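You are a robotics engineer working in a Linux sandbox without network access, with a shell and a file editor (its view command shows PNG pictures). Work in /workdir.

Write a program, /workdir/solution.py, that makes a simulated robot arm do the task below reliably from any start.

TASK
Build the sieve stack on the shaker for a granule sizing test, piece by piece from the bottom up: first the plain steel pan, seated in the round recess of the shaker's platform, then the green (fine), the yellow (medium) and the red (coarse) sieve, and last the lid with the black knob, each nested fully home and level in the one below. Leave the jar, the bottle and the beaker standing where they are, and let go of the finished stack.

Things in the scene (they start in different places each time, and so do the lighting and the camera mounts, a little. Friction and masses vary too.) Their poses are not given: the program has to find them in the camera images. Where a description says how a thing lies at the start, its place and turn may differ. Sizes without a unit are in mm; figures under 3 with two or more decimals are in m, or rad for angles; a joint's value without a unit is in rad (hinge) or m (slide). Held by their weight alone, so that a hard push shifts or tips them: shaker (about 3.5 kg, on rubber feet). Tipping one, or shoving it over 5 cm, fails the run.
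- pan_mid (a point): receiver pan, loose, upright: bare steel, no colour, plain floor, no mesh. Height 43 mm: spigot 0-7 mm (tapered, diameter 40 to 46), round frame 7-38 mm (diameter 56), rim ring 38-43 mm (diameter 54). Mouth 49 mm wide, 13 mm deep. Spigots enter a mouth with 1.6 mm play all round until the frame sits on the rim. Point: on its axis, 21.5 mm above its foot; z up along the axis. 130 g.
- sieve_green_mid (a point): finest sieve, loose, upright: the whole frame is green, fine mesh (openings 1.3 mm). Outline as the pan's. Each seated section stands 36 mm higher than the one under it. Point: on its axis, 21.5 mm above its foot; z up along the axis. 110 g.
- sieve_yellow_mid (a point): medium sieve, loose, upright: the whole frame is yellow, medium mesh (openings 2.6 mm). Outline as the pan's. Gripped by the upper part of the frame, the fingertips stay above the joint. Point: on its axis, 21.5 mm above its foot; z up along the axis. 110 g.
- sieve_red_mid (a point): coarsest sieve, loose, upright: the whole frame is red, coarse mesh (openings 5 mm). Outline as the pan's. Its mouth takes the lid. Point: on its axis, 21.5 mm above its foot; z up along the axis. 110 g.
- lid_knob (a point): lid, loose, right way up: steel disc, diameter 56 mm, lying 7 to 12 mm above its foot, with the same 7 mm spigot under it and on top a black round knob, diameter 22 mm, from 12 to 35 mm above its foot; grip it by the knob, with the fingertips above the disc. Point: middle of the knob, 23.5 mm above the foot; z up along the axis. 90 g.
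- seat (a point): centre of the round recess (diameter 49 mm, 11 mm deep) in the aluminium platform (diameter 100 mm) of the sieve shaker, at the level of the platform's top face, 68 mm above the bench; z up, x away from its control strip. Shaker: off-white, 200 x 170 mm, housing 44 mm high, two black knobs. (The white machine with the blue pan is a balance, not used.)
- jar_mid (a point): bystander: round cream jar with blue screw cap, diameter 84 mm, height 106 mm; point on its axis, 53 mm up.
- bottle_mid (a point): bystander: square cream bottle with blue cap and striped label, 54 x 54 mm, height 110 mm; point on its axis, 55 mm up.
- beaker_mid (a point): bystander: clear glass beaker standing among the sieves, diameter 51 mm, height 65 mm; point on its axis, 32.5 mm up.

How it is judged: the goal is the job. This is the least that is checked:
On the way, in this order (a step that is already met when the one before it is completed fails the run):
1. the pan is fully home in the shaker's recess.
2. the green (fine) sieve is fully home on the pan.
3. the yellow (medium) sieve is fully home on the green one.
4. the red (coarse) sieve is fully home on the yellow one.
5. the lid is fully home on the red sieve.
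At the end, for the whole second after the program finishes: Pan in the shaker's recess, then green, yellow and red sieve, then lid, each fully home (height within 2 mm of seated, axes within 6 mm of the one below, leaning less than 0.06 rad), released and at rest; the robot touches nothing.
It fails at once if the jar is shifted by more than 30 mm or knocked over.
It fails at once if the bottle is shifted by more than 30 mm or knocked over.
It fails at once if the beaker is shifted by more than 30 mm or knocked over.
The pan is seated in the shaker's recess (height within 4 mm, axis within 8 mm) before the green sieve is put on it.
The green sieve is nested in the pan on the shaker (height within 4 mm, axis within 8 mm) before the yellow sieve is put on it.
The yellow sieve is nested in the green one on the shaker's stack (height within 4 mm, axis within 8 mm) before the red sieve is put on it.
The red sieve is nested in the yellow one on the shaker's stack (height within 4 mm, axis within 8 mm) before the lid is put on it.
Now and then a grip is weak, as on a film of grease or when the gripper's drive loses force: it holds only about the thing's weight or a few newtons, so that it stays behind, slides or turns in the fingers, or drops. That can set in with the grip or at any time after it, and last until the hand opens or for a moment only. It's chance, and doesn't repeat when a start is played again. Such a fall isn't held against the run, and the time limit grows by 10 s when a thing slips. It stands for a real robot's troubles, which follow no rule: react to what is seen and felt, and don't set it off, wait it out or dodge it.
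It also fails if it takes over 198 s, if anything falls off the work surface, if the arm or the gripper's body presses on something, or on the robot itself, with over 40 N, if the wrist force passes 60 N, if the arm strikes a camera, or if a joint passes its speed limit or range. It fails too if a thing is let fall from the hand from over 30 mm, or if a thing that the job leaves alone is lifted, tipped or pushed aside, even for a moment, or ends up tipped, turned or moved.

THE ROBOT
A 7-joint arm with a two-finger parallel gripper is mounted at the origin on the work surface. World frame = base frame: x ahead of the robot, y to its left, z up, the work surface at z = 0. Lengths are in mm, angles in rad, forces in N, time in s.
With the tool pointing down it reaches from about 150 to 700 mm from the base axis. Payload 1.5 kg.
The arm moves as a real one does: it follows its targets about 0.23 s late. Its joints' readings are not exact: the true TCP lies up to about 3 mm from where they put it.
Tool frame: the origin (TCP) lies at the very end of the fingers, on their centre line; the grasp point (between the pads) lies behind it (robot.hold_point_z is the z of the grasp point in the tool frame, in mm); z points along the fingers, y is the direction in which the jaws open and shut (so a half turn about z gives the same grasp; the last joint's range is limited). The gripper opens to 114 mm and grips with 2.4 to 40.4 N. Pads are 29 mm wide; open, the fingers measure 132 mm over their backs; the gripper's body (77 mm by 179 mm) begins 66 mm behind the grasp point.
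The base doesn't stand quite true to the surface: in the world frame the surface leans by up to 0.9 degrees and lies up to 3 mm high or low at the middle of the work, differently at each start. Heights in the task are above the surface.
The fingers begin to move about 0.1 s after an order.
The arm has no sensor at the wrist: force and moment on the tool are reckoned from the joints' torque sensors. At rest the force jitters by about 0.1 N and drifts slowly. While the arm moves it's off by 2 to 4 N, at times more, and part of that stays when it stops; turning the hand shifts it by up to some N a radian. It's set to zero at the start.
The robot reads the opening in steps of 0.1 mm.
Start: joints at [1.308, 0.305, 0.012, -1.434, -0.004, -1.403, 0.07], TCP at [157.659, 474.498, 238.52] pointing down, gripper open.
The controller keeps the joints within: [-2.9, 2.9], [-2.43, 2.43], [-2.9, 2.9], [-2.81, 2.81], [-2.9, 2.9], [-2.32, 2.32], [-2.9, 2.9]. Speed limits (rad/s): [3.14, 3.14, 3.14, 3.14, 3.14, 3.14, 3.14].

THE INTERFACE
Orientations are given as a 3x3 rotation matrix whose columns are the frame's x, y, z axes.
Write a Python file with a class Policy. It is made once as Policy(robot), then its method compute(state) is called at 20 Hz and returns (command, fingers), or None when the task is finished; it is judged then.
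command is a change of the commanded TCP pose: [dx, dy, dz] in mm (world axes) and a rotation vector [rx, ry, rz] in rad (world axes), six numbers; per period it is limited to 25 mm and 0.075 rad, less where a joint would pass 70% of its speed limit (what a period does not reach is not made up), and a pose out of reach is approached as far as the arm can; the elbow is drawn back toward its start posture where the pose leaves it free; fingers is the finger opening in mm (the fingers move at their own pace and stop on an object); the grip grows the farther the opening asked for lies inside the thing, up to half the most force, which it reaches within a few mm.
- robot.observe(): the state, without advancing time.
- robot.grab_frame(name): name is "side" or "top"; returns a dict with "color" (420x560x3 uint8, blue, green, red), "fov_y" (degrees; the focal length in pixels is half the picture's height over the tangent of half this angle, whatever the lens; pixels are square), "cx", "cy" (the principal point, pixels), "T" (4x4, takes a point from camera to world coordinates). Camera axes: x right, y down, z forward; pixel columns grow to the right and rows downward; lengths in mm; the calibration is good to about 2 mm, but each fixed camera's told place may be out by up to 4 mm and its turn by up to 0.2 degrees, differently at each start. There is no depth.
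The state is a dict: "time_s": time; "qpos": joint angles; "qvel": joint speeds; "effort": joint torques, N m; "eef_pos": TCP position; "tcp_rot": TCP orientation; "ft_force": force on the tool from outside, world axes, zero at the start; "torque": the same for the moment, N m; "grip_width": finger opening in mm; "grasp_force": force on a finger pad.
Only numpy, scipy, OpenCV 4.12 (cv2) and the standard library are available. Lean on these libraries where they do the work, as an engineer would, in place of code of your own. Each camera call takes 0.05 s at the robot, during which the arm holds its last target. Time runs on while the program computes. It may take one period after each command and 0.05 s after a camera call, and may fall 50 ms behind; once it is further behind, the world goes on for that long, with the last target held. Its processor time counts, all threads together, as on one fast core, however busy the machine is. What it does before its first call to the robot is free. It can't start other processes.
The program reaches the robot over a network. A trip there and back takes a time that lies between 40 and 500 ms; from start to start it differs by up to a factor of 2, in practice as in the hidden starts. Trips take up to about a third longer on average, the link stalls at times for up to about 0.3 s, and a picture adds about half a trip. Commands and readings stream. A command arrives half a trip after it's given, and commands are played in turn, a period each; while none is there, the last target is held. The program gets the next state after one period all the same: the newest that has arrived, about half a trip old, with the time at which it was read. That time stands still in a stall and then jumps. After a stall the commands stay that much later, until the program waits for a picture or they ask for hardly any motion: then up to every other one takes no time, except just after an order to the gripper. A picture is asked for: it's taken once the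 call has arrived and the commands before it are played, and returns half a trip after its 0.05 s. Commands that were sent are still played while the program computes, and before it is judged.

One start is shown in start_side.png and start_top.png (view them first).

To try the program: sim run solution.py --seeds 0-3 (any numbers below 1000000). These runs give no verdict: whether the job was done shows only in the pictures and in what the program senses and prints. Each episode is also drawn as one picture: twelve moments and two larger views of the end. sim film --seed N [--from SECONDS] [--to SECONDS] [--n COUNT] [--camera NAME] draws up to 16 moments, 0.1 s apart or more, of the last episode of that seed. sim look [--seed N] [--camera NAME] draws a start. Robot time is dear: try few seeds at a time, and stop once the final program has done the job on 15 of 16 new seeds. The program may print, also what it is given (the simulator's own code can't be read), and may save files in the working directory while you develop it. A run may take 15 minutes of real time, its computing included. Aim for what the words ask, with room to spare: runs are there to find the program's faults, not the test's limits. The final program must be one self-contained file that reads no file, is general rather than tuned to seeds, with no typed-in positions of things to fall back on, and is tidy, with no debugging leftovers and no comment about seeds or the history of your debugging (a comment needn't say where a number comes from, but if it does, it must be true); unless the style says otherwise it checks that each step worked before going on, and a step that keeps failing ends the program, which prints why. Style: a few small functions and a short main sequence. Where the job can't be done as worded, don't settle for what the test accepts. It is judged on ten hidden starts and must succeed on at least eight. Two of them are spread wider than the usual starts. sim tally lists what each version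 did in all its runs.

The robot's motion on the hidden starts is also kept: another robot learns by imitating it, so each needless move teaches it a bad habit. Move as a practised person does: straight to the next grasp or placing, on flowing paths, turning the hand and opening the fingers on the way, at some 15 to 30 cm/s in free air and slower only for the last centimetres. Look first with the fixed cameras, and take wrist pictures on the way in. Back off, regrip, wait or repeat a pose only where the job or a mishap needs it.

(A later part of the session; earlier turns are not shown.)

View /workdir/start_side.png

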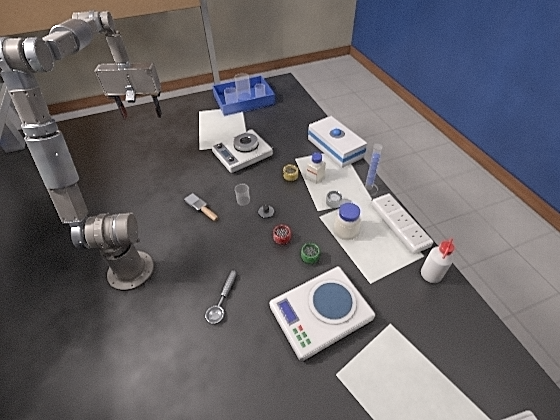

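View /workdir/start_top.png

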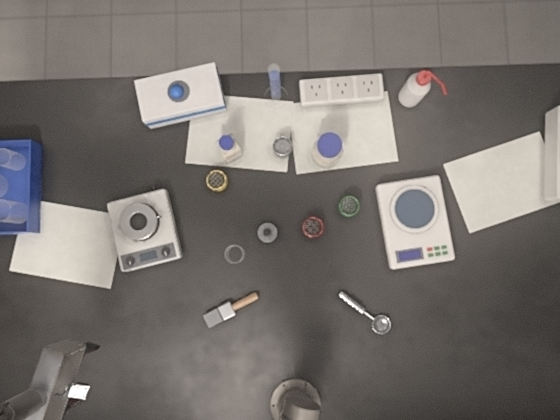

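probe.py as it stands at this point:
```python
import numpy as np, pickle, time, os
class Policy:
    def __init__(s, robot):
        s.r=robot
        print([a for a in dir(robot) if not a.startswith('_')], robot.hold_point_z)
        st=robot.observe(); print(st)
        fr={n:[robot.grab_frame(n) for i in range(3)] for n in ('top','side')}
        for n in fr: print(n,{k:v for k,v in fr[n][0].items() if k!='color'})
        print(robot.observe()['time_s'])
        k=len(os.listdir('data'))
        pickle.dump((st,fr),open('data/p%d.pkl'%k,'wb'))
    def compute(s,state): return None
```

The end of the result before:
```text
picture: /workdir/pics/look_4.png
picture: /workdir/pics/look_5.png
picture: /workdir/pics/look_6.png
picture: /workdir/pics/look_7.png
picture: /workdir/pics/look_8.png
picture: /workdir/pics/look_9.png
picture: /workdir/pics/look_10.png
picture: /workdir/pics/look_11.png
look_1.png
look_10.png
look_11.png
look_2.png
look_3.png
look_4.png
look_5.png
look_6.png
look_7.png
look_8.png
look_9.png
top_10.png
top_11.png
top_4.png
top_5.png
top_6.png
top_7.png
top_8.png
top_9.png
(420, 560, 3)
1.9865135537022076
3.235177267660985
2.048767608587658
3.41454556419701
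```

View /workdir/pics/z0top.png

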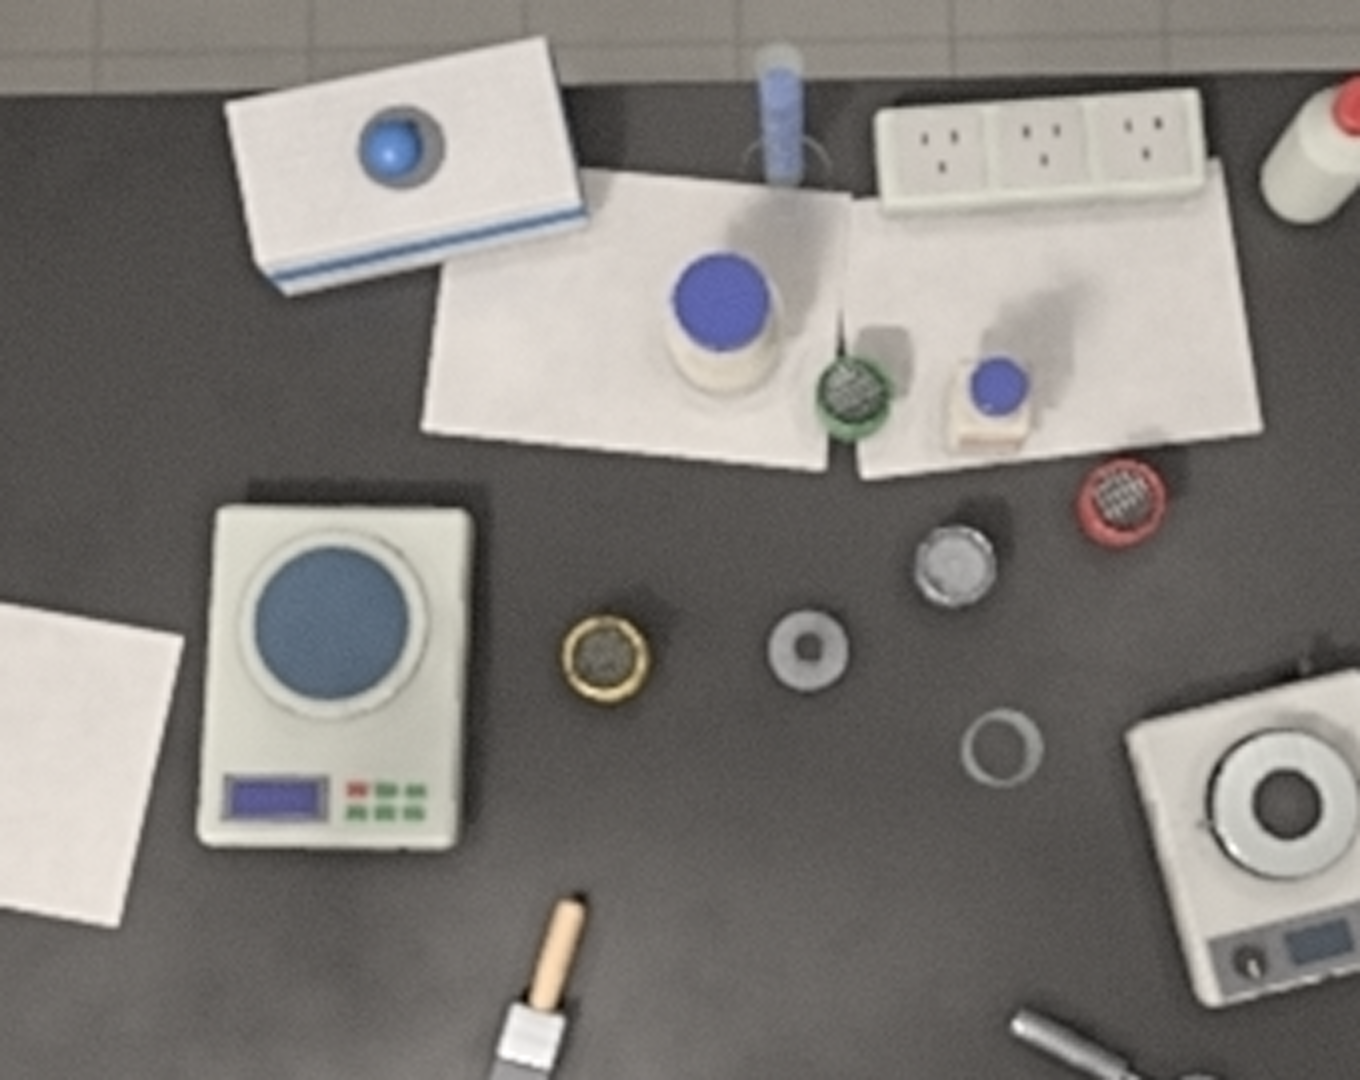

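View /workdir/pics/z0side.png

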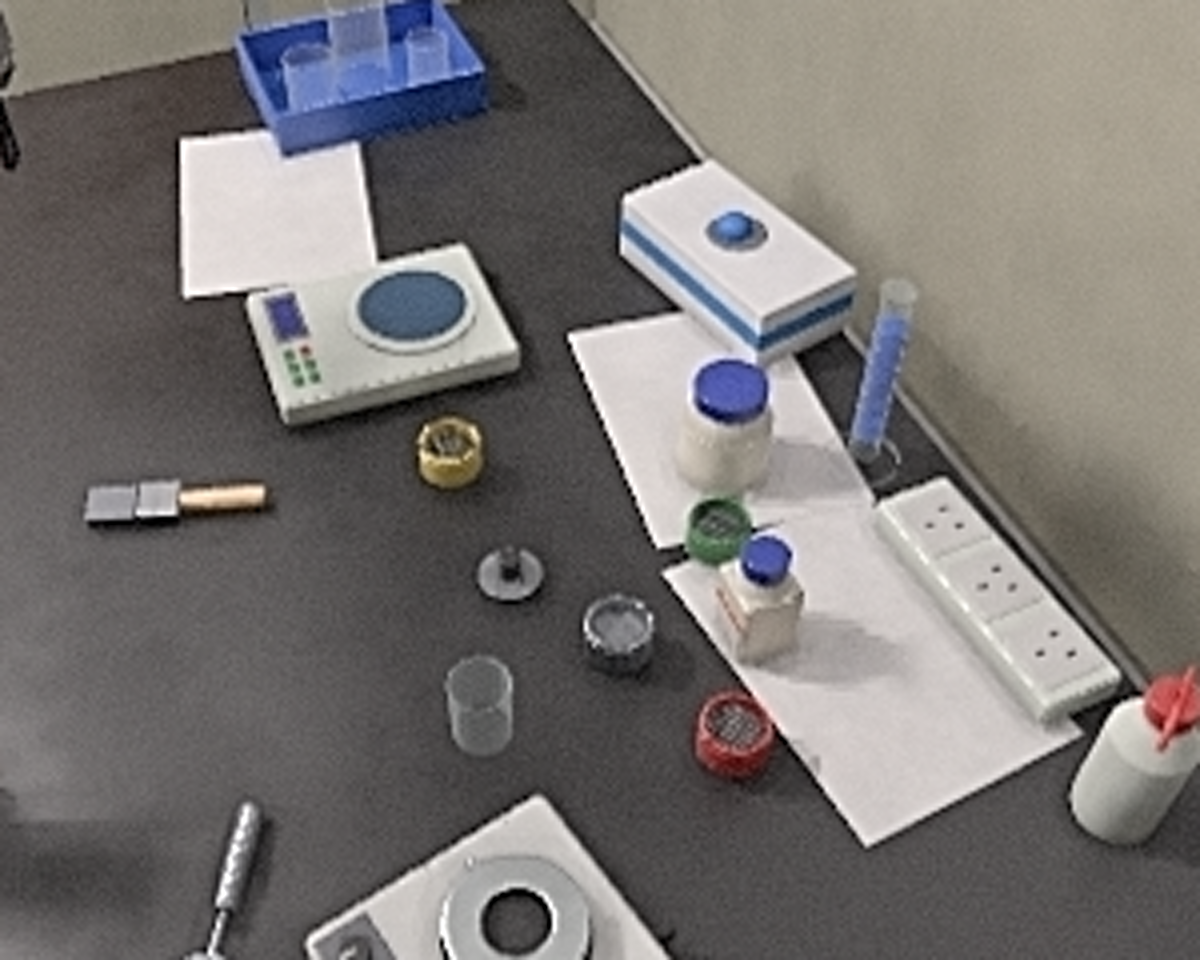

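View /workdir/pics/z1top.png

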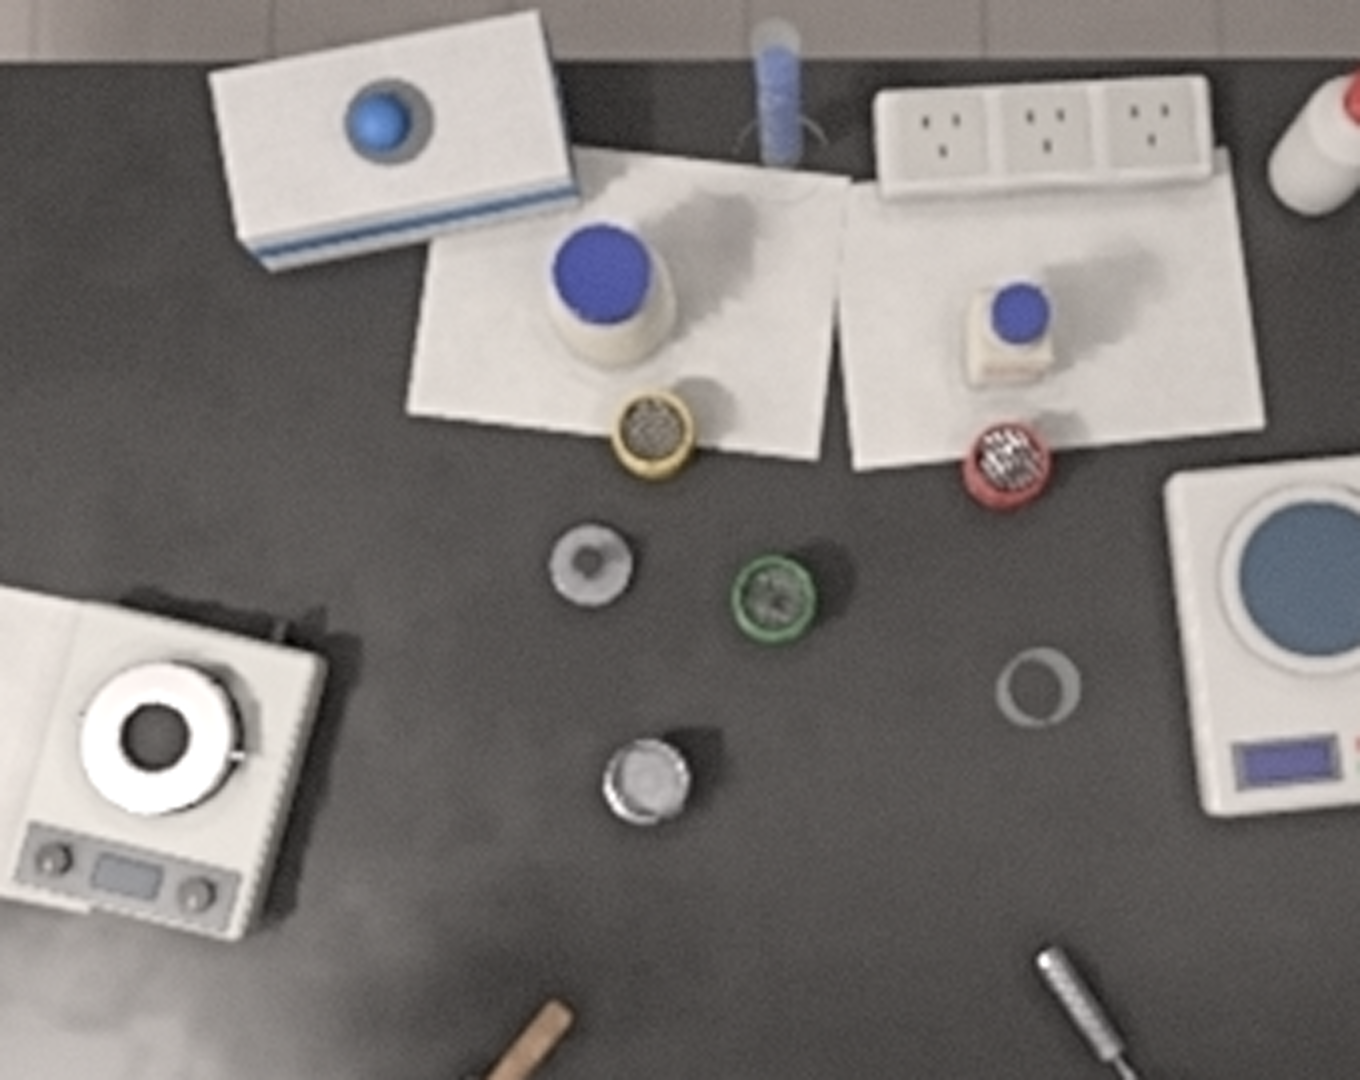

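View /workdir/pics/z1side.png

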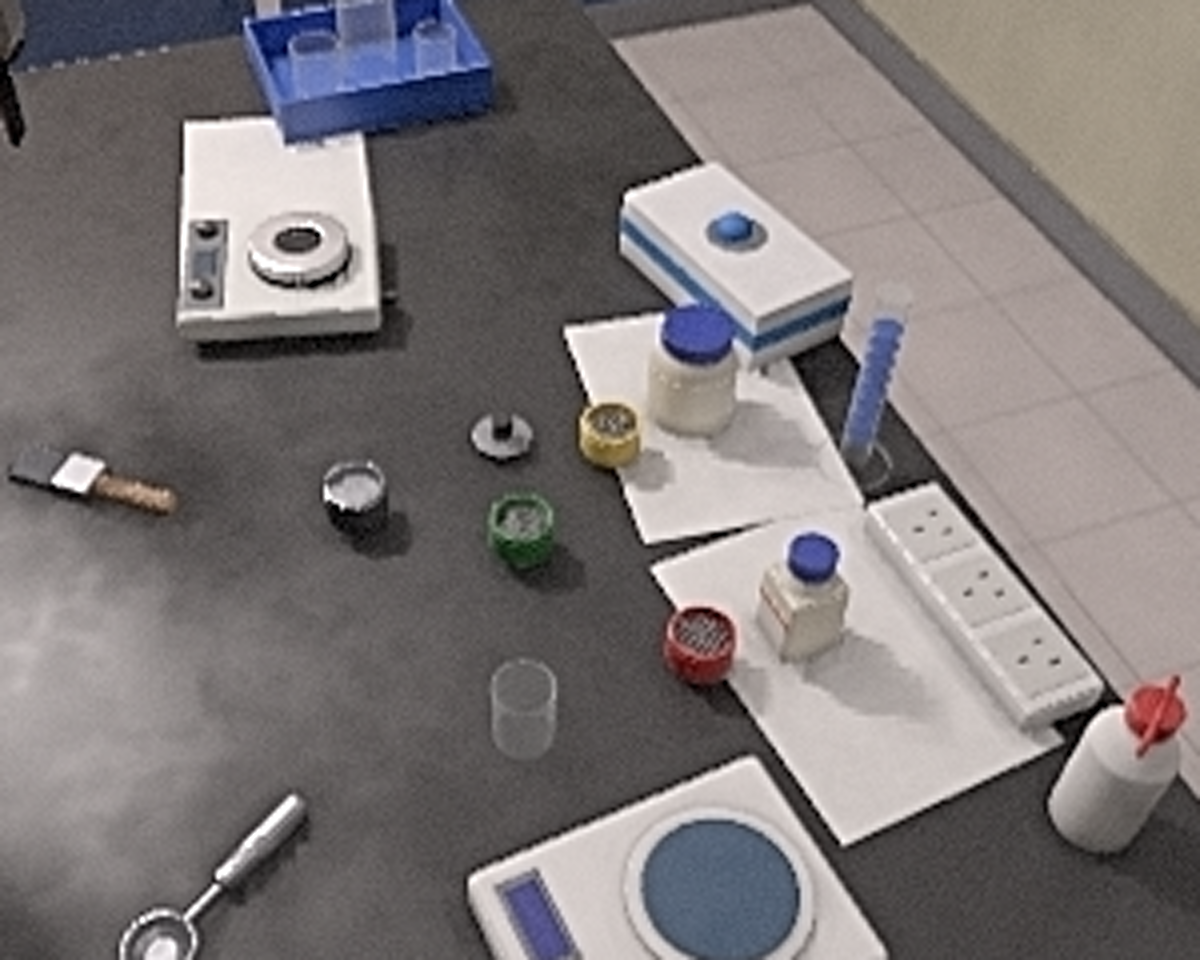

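```bash
cd /workdir; python3 -c "
import cv2,numpy as np
ims=[cv2.resize(cv2.imread('pics/top_%d.png'%s)[60:340,70:490],None,fx=1.6,fy=1.6,interpolation=cv2.INTER_CUBIC) for s in range(4,12)]
ims.append(ims[0]*0)
cv2.imwrite('pics/m.png',np.vstack([np.hstack(ims[i:i+3]) for i in (0,3,6)]))"; time sim look --seed 12 --camera side
```

View /workdir/pics/m.png

```text
picture: /workdir/pics/look_12.png

real	0m4.765s
user	0m0.054s
sys	0m0.010s
```

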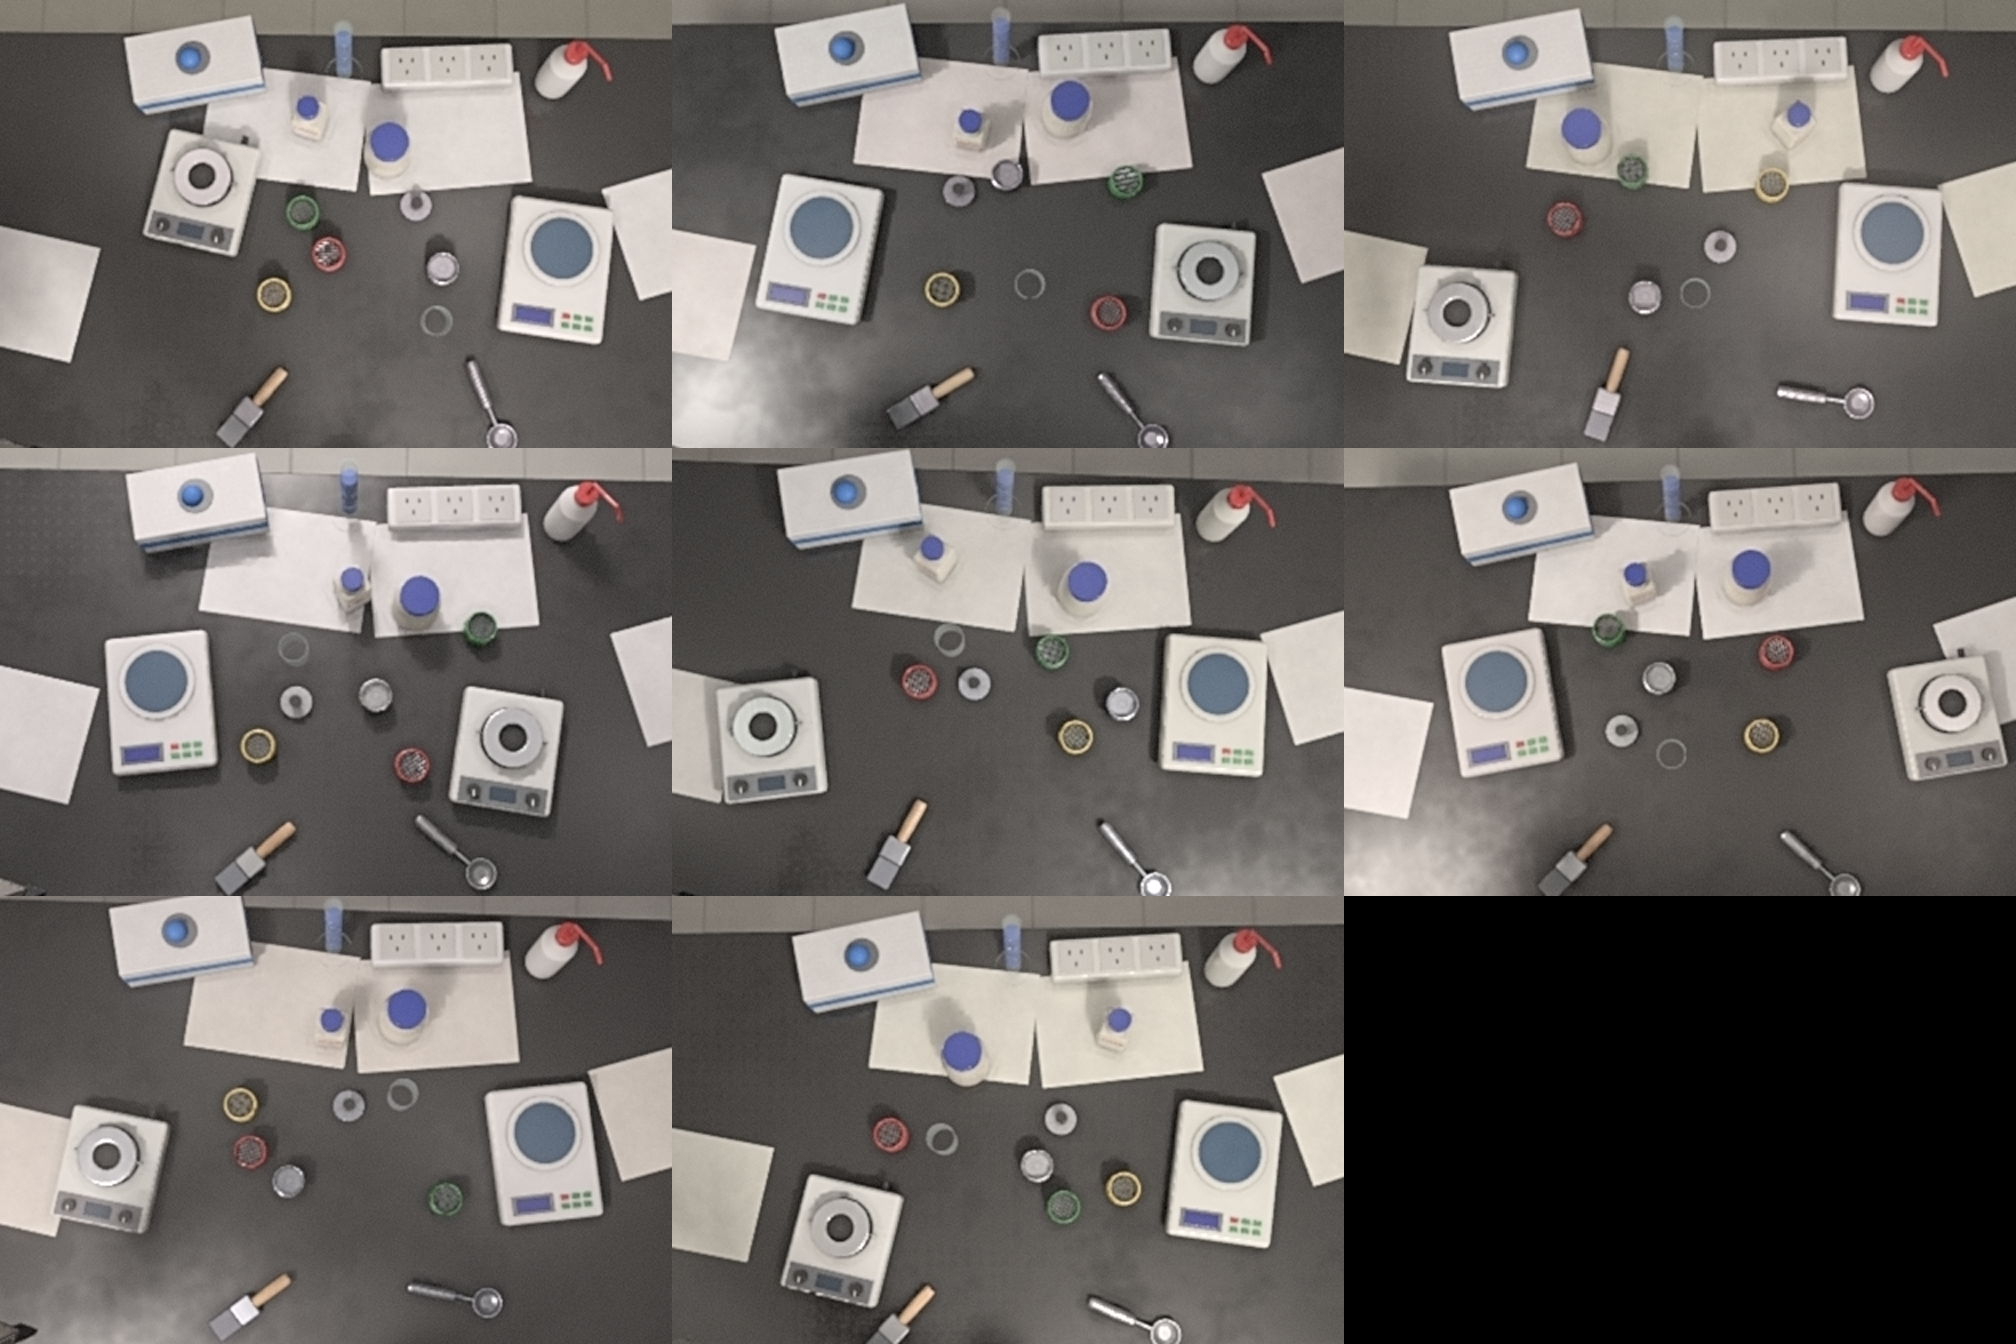

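```bash
cd /workdir; cat > probe.py <<'E'
import numpy as np, pickle, time, os
class Policy:
    def __init__(s, robot):
        st=robot.observe()
        fr={n:[robot.grab_frame(n)] for n in ('top','side')}
        print(robot.observe()['time_s'], fr['top'][0]['cx'],fr['top'][0]['fov_y'],fr['top'][0]['T'][:3,3].round())
        pickle.dump((st,fr),open('data/q%d.pkl'%int(fr['top'][0]['T'][2,3]*1000),'wb'))
    def compute(s,state): return None
E
time sim run probe.py --seeds 2-21 | grep -v peaks; ls data
```

```text
seed 2: ran (2.05 s)
  printed:
    0.65 283.0782453273773 51.279268779816896 [ 403.   27. 1267.]
seed 3: ran (2.16 s)
  printed:
    0.7333 283.0782453273773 51.279268779816896 [ 400.   18. 1265.]
seed 4: ran (2.18 s)
  printed:
    0.7417 283.0782453273773 51.279268779816896 [ 408.   13. 1273.]
seed 5: ran (1.88 s)
  printed:
    0.5 283.0782453273773 51.279268779816896 [ 405.   18. 1256.]
seed 6: ran (1.92 s)
  printed:
    0.5333 283.0782453273773 51.279268779816896 [ 447.    5. 1261.]
seed 7: ran (2.11 s)
  printed:
    0.6667 283.0782453273773 51.279268779816896 [ 385.   -2. 1249.]
seed 8: ran (2.2 s)
  printed:
    0.775 283.0782453273773 51.279268779816896 [ 434.   34. 1259.]
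seed 9: ran (1.95 s)
  printed:
    0.5667 283.0782453273773 51.279268779816896 [ 417.   28. 1269.]
seed 10: ran (1.87 s)
  printed:
    0.4833 283.0782453273773 51.279268779816896 [ 445.    7. 1277.]
seed 11: ran (2.22 s)
  printed:
    0.775 283.0782453273773 51.279268779816896 [ 396.   21. 1271.]
seed 12: ran (2.11 s)
  printed:
    0.6833 283.0782453273773 51.279268779816896 [ 403.   38. 1258.]
seed 13: ran (2.23 s)
  printed:
    0.8 283.0782453273773 51.279268779816896 [ 441.   14. 1271.]
seed 14: ran (1.98 s)
  printed:
    0.5917 283.0782453273773 51.279268779816896 [ 418.   28. 1261.]
seed 15: ran (1.89 s)
  printed:
    0.5167 283.0782453273773 51.279268779816896 [ 398.   12. 1266.]
seed 16: ran (1.92 s)
  printed:
    0.5333 283.0782453273773 51.279268779816896 [ 410.    8. 1269.]
seed 17: ran (1.91 s)
  printed:
    0.525 283.0782453273773 51.279268779816896 [ 430.   19. 1256.]
seed 18: ran (2.34 s)
  printed:
    0.8917 283.0782453273773 51.279268779816896 [ 399.    2. 1270.]
seed 19: ran (2.2 s)
  printed:
    0.7667 283.0782453273773 51.279268779816896 [ 417.    4. 1263.]
seed 20: ran (1.91 s)
  printed:
    0.525 283.0782453273773 51.279268779816896 [ 416.   51. 1269.]
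seed 21: ran (2.02 s)
  printed:
    0.625 283.0782453273773 51.279268779816896 [ 444.   47. 1255.]
20 run
p0.pkl
p1.pkl
q1248666.pkl
q1255323.pkl
q1255520.pkl
q1255552.pkl
q1257930.pkl
q1259437.pkl
q1260551.pkl
q1260671.pkl
q1263056.pkl
q1265133.pkl
q1265891.pkl
q1267226.pkl
q1268604.pkl
q1269107.pkl
q1269152.pkl
q1269511.pkl
q1270982.pkl
q1271221.pkl
q1273408.pkl
q1277294.pkl

real	0m56.556s
user	0m0.048s
sys	0m0.024s
```

```bash
cd /workdir; cat > ds.py <<'E'
import pickle,glob,os,numpy as np,cv2
files=sorted(glob.glob('data/[pq]*.pkl'),key=os.path.getmtime)
D=[{n:f[0] for n,f in pickle.load(open(p,'rb'))[1].items()} for p in files]
def mont(ims,n):
    ims=list(ims)
    while len(ims)%n: ims.append(ims[0]*0)
    return np.vstack([np.hstack(ims[i:i+n]) for i in range(0,len(ims),n)])
E
python3 -c "
from ds import *
cv2.imwrite('pics/m.png',mont([d[n]['color'] for d in D[12:18] for n in ('top','side')],4))
cv2.imwrite('pics/m2.png',mont([d[n]['color'] for d in D[18:22]+D[2:4] for n in ('top','side')],4))
from scipy.ndimage import gaussian_filter
# straightness of the bench's far edge
for k in (1,4,9,10,11):
  g=gaussian_filter(D[k]['top']['color'].mean(2),(0.7,3),order=(1,0))
  xs=np.r_[5:120:6,230:260:6,300:390:6,460:555:6]; ys=[]
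  for x in xs:
    c=-g[55:90,x]; i=c[1:-1].argmax()+1; ys.append(55+i+0.5*(c[i-1]-c[i+1])/(c[i-1]-2*c[i]+c[i+1]))
  ys=np.array(ys);m=np.ones(len(xs),bool)
  for it in range(5):
    p=np.polyfit((xs[m]-283)/437,ys[m],2); r=ys-np.polyval(p,(xs-283)/437); m=abs(r)<max(.3,np.percentile(abs(r),70))
  print(k,p,r[m].std(), 'k1~',p[0]/(p[2]-209))
"
```

View /workdir/pics/m.png

View /workdir/pics/m2.png

```text
1 [ 0.4717812  -1.03578373 74.39004005] 0.06038516191994335 k1~ -0.0035048015941123263
4 [-0.39532584 11.32816142 77.1734946 ] 0.09631678204752422 k1~ 0.002998834289968053
9 [ 0.25665315 -9.98080763 79.26770268] 0.10603337281902252 k1~ -0.0019783288432399225
10 [ 0.15018868 13.84566303 68.14804693] 0.10798660030659146 k1~ -0.00106628751714264
11 [ 0.39897288 -5.94657573 79.84682823] 0.12615377451756182 k1~ -0.0030891450492223256
```

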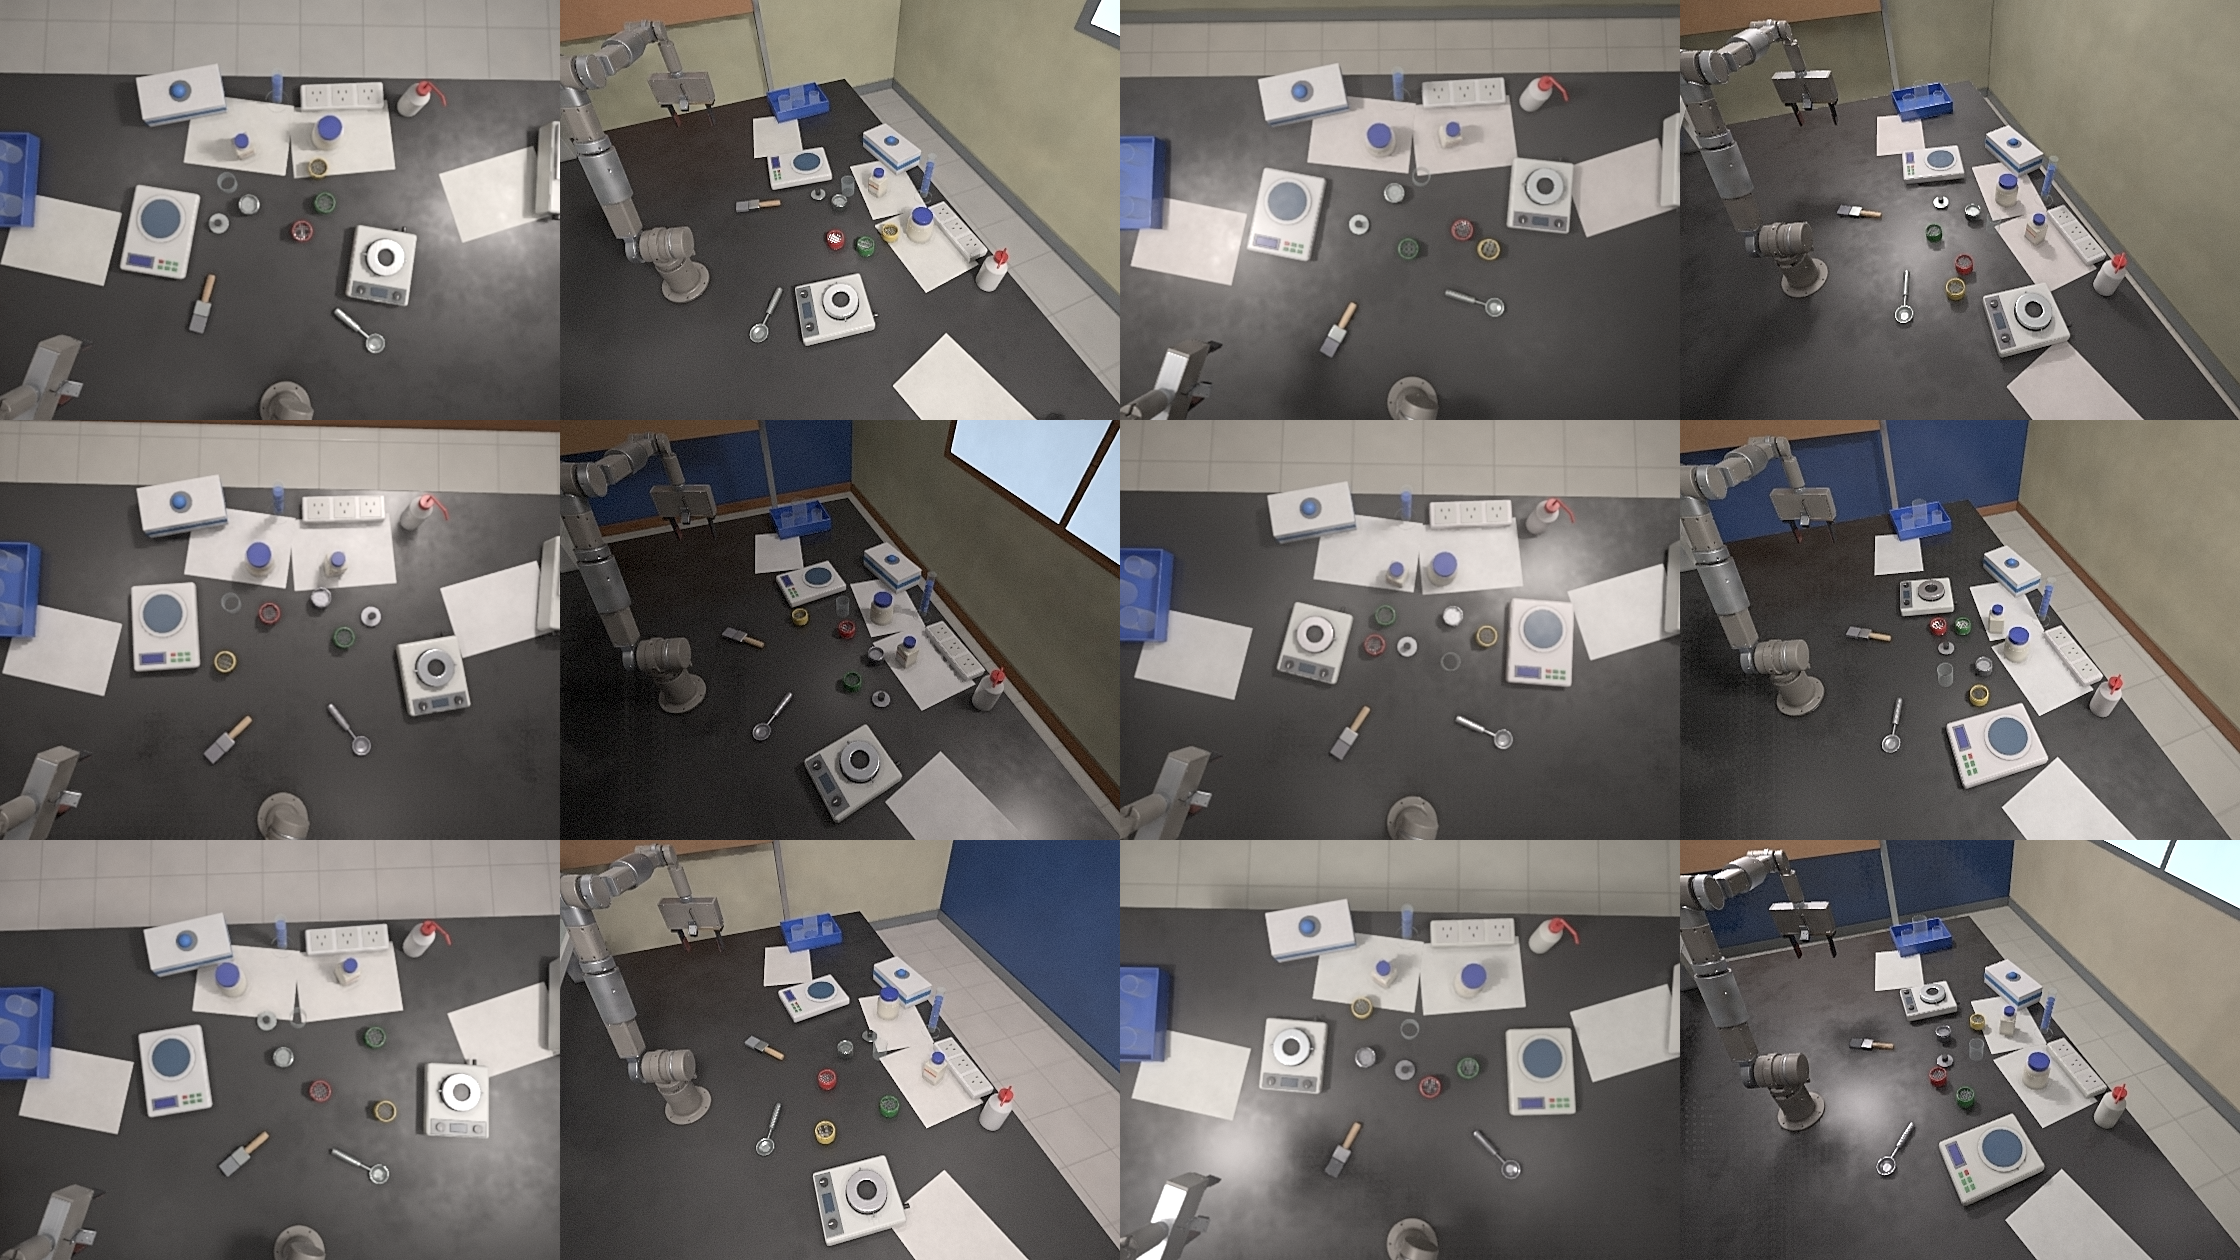

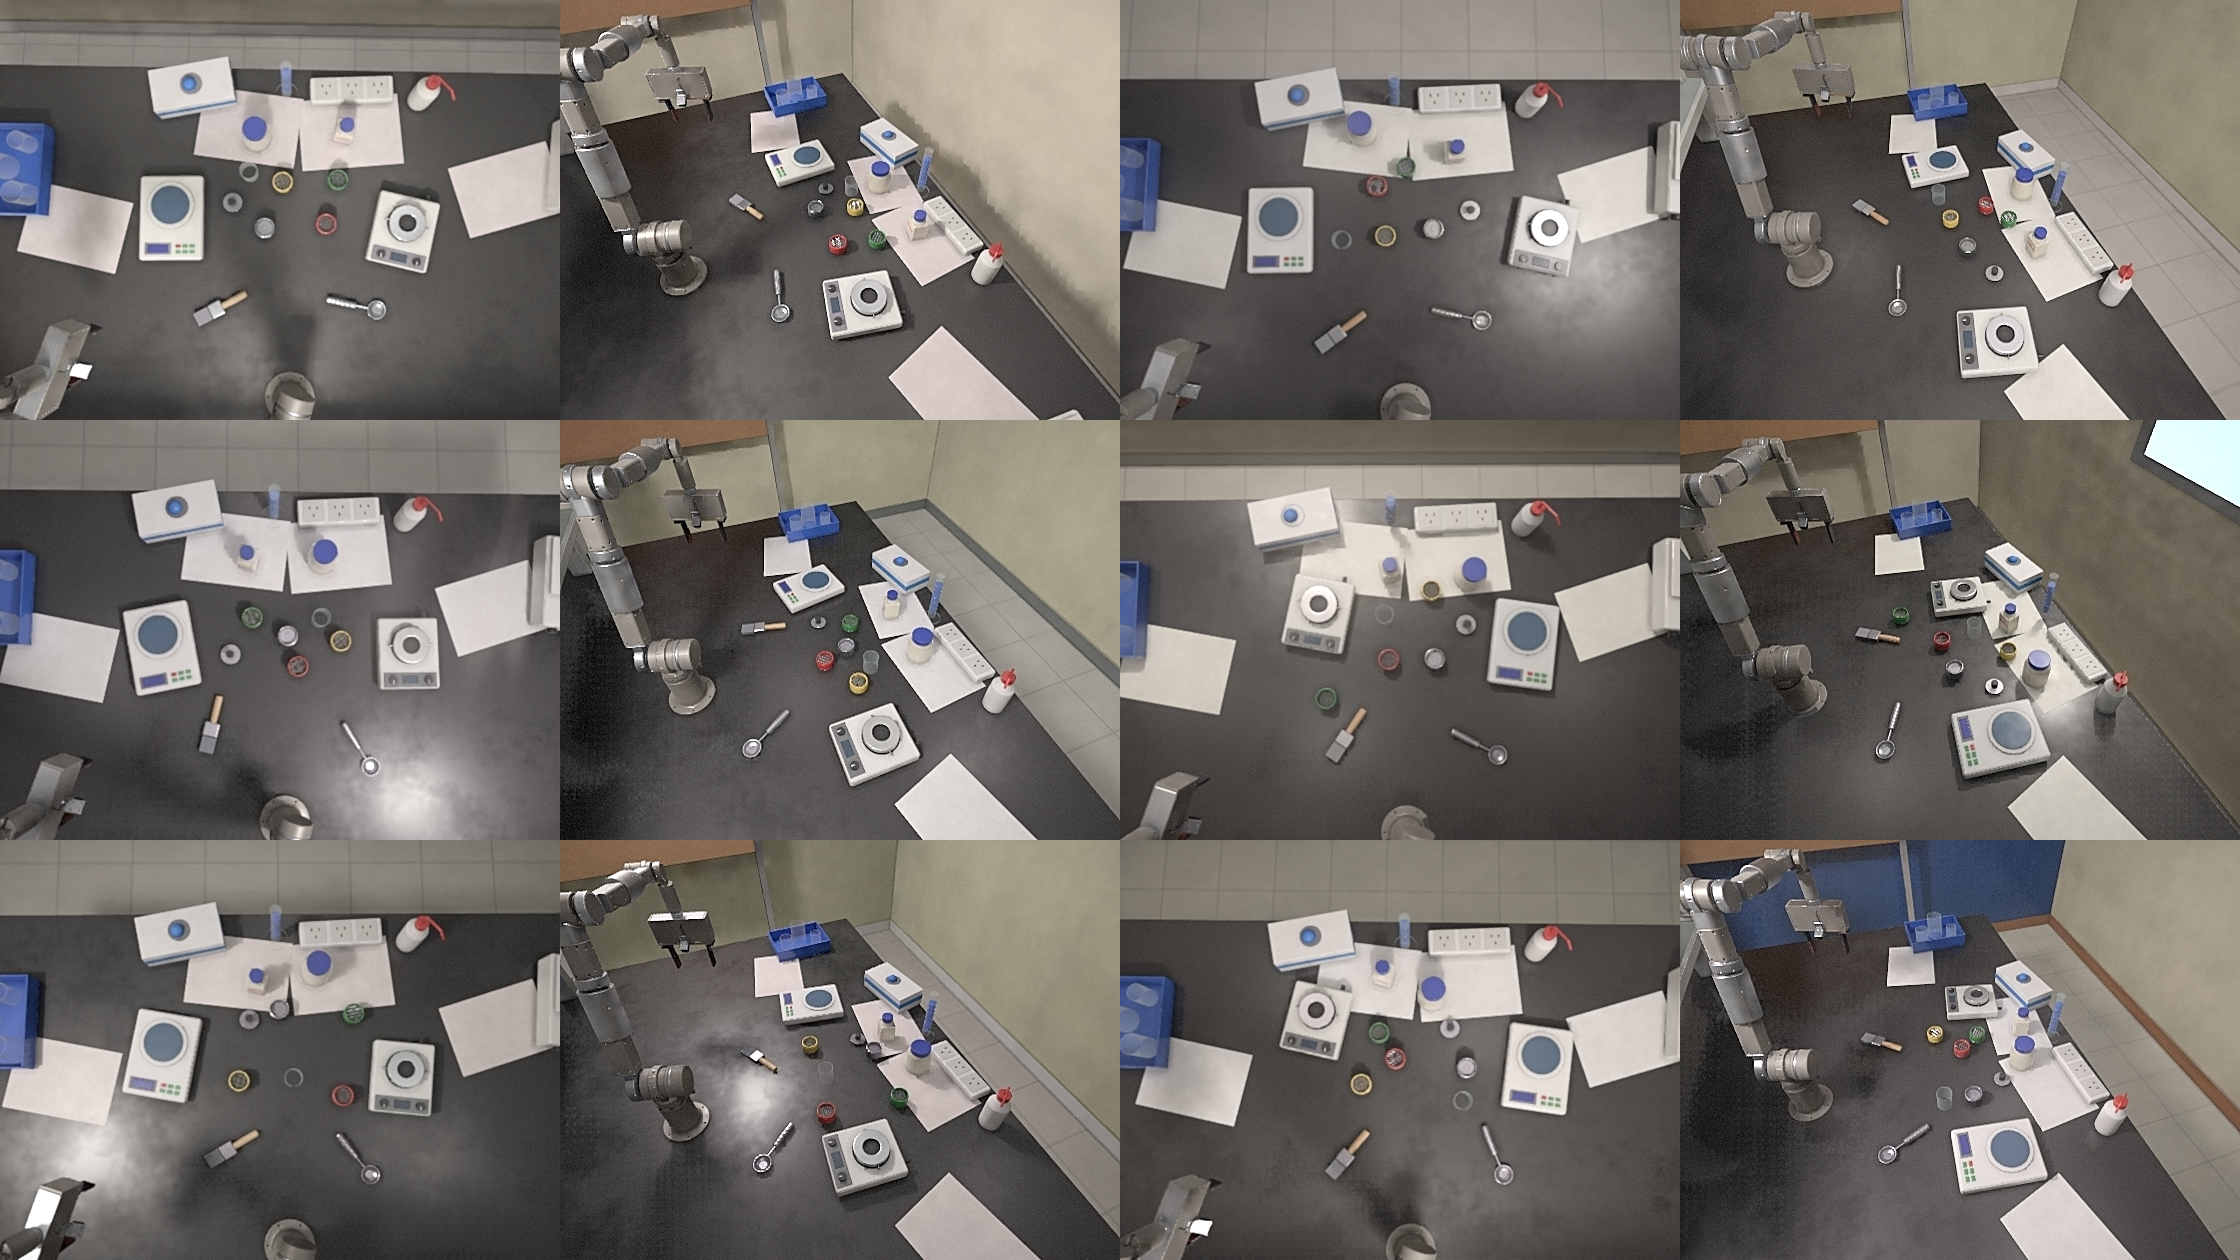

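```bash
cd /workdir; cat > v1.py <<'E'
from ds import *
from scipy import ndimage, signal
import time
def project(fr,P):
    T=fr['T']; c=(P-T[:3,3])@T[:3,:3]; f=210/np.tan(np.radians(fr['fov_y'])/2)
    return c[...,:2]/c[...,2:]*f+[fr['cx'],fr['cy']]
X=np.arange(100,760,2.);Y=np.arange(-620,620,2.)
def plan(fr,z,X=X,Y=Y):
    P=np.stack(np.broadcast_arrays(X[:,None],Y[None],z),-1)
    uv=project(fr,P).astype(np.float32)
    return cv2.remap(fr['color'],uv,None,cv2.INTER_CUBIC,borderMode=cv2.BORDER_REPLICATE)
def ring(im,r):
    g=cv2.GaussianBlur(np.sqrt(im.astype(np.float32)),(0,0),.8)
    gx=cv2.Sobel(g,-1,0,1)/8; gy=cv2.Sobel(g,-1,1,0)/8
    n=(gx*gx+gy*gy).sum(2)+3*.15**2
    a=(gx*gx-gy*gy).sum(2)/n; b=2*(gx*gy).sum(2)/n
    k=np.arange(-r//2-4,r//2+5.01)*2; k=np.arange(-int(r/2)-4,int(r/2)+5)*2.
    rr=np.hypot(k[:,None],k[None]); th=np.arctan2(k[None],k[:,None])
    w=np.exp(-.5*((rr-r)/1.5)**2); w/=w.sum()
    return cv2.filter2D(a,-1,w*np.cos(2*th))+cv2.filter2D(b,-1,w*np.sin(2*th))
if __name__=='__main__':
  rows=[]
  for d in (D[2],D[13],D[16],D[14]):
    ims=[]
    for rings in ([(43,27)],[(12,28),(35,11)],[(65,25),(2,25)],[(68,24.5),(68,50)]):
        s=np.mean([ring(plan(d[n],z),r) for n in d for z,r in rings],0)
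        ims.append(cv2.cvtColor(np.clip(s*350,0,255).astype(np.uint8),cv2.COLOR_GRAY2BGR))
    rows.append(np.vstack([i[::-1,::-1][:,50:-50] for i in [plan(d['top'],43.)]+ims]))
  cv2.imwrite('pics/m.png',np.hstack(rows))
E
python3 v1.py
```

View /workdir/pics/m.png

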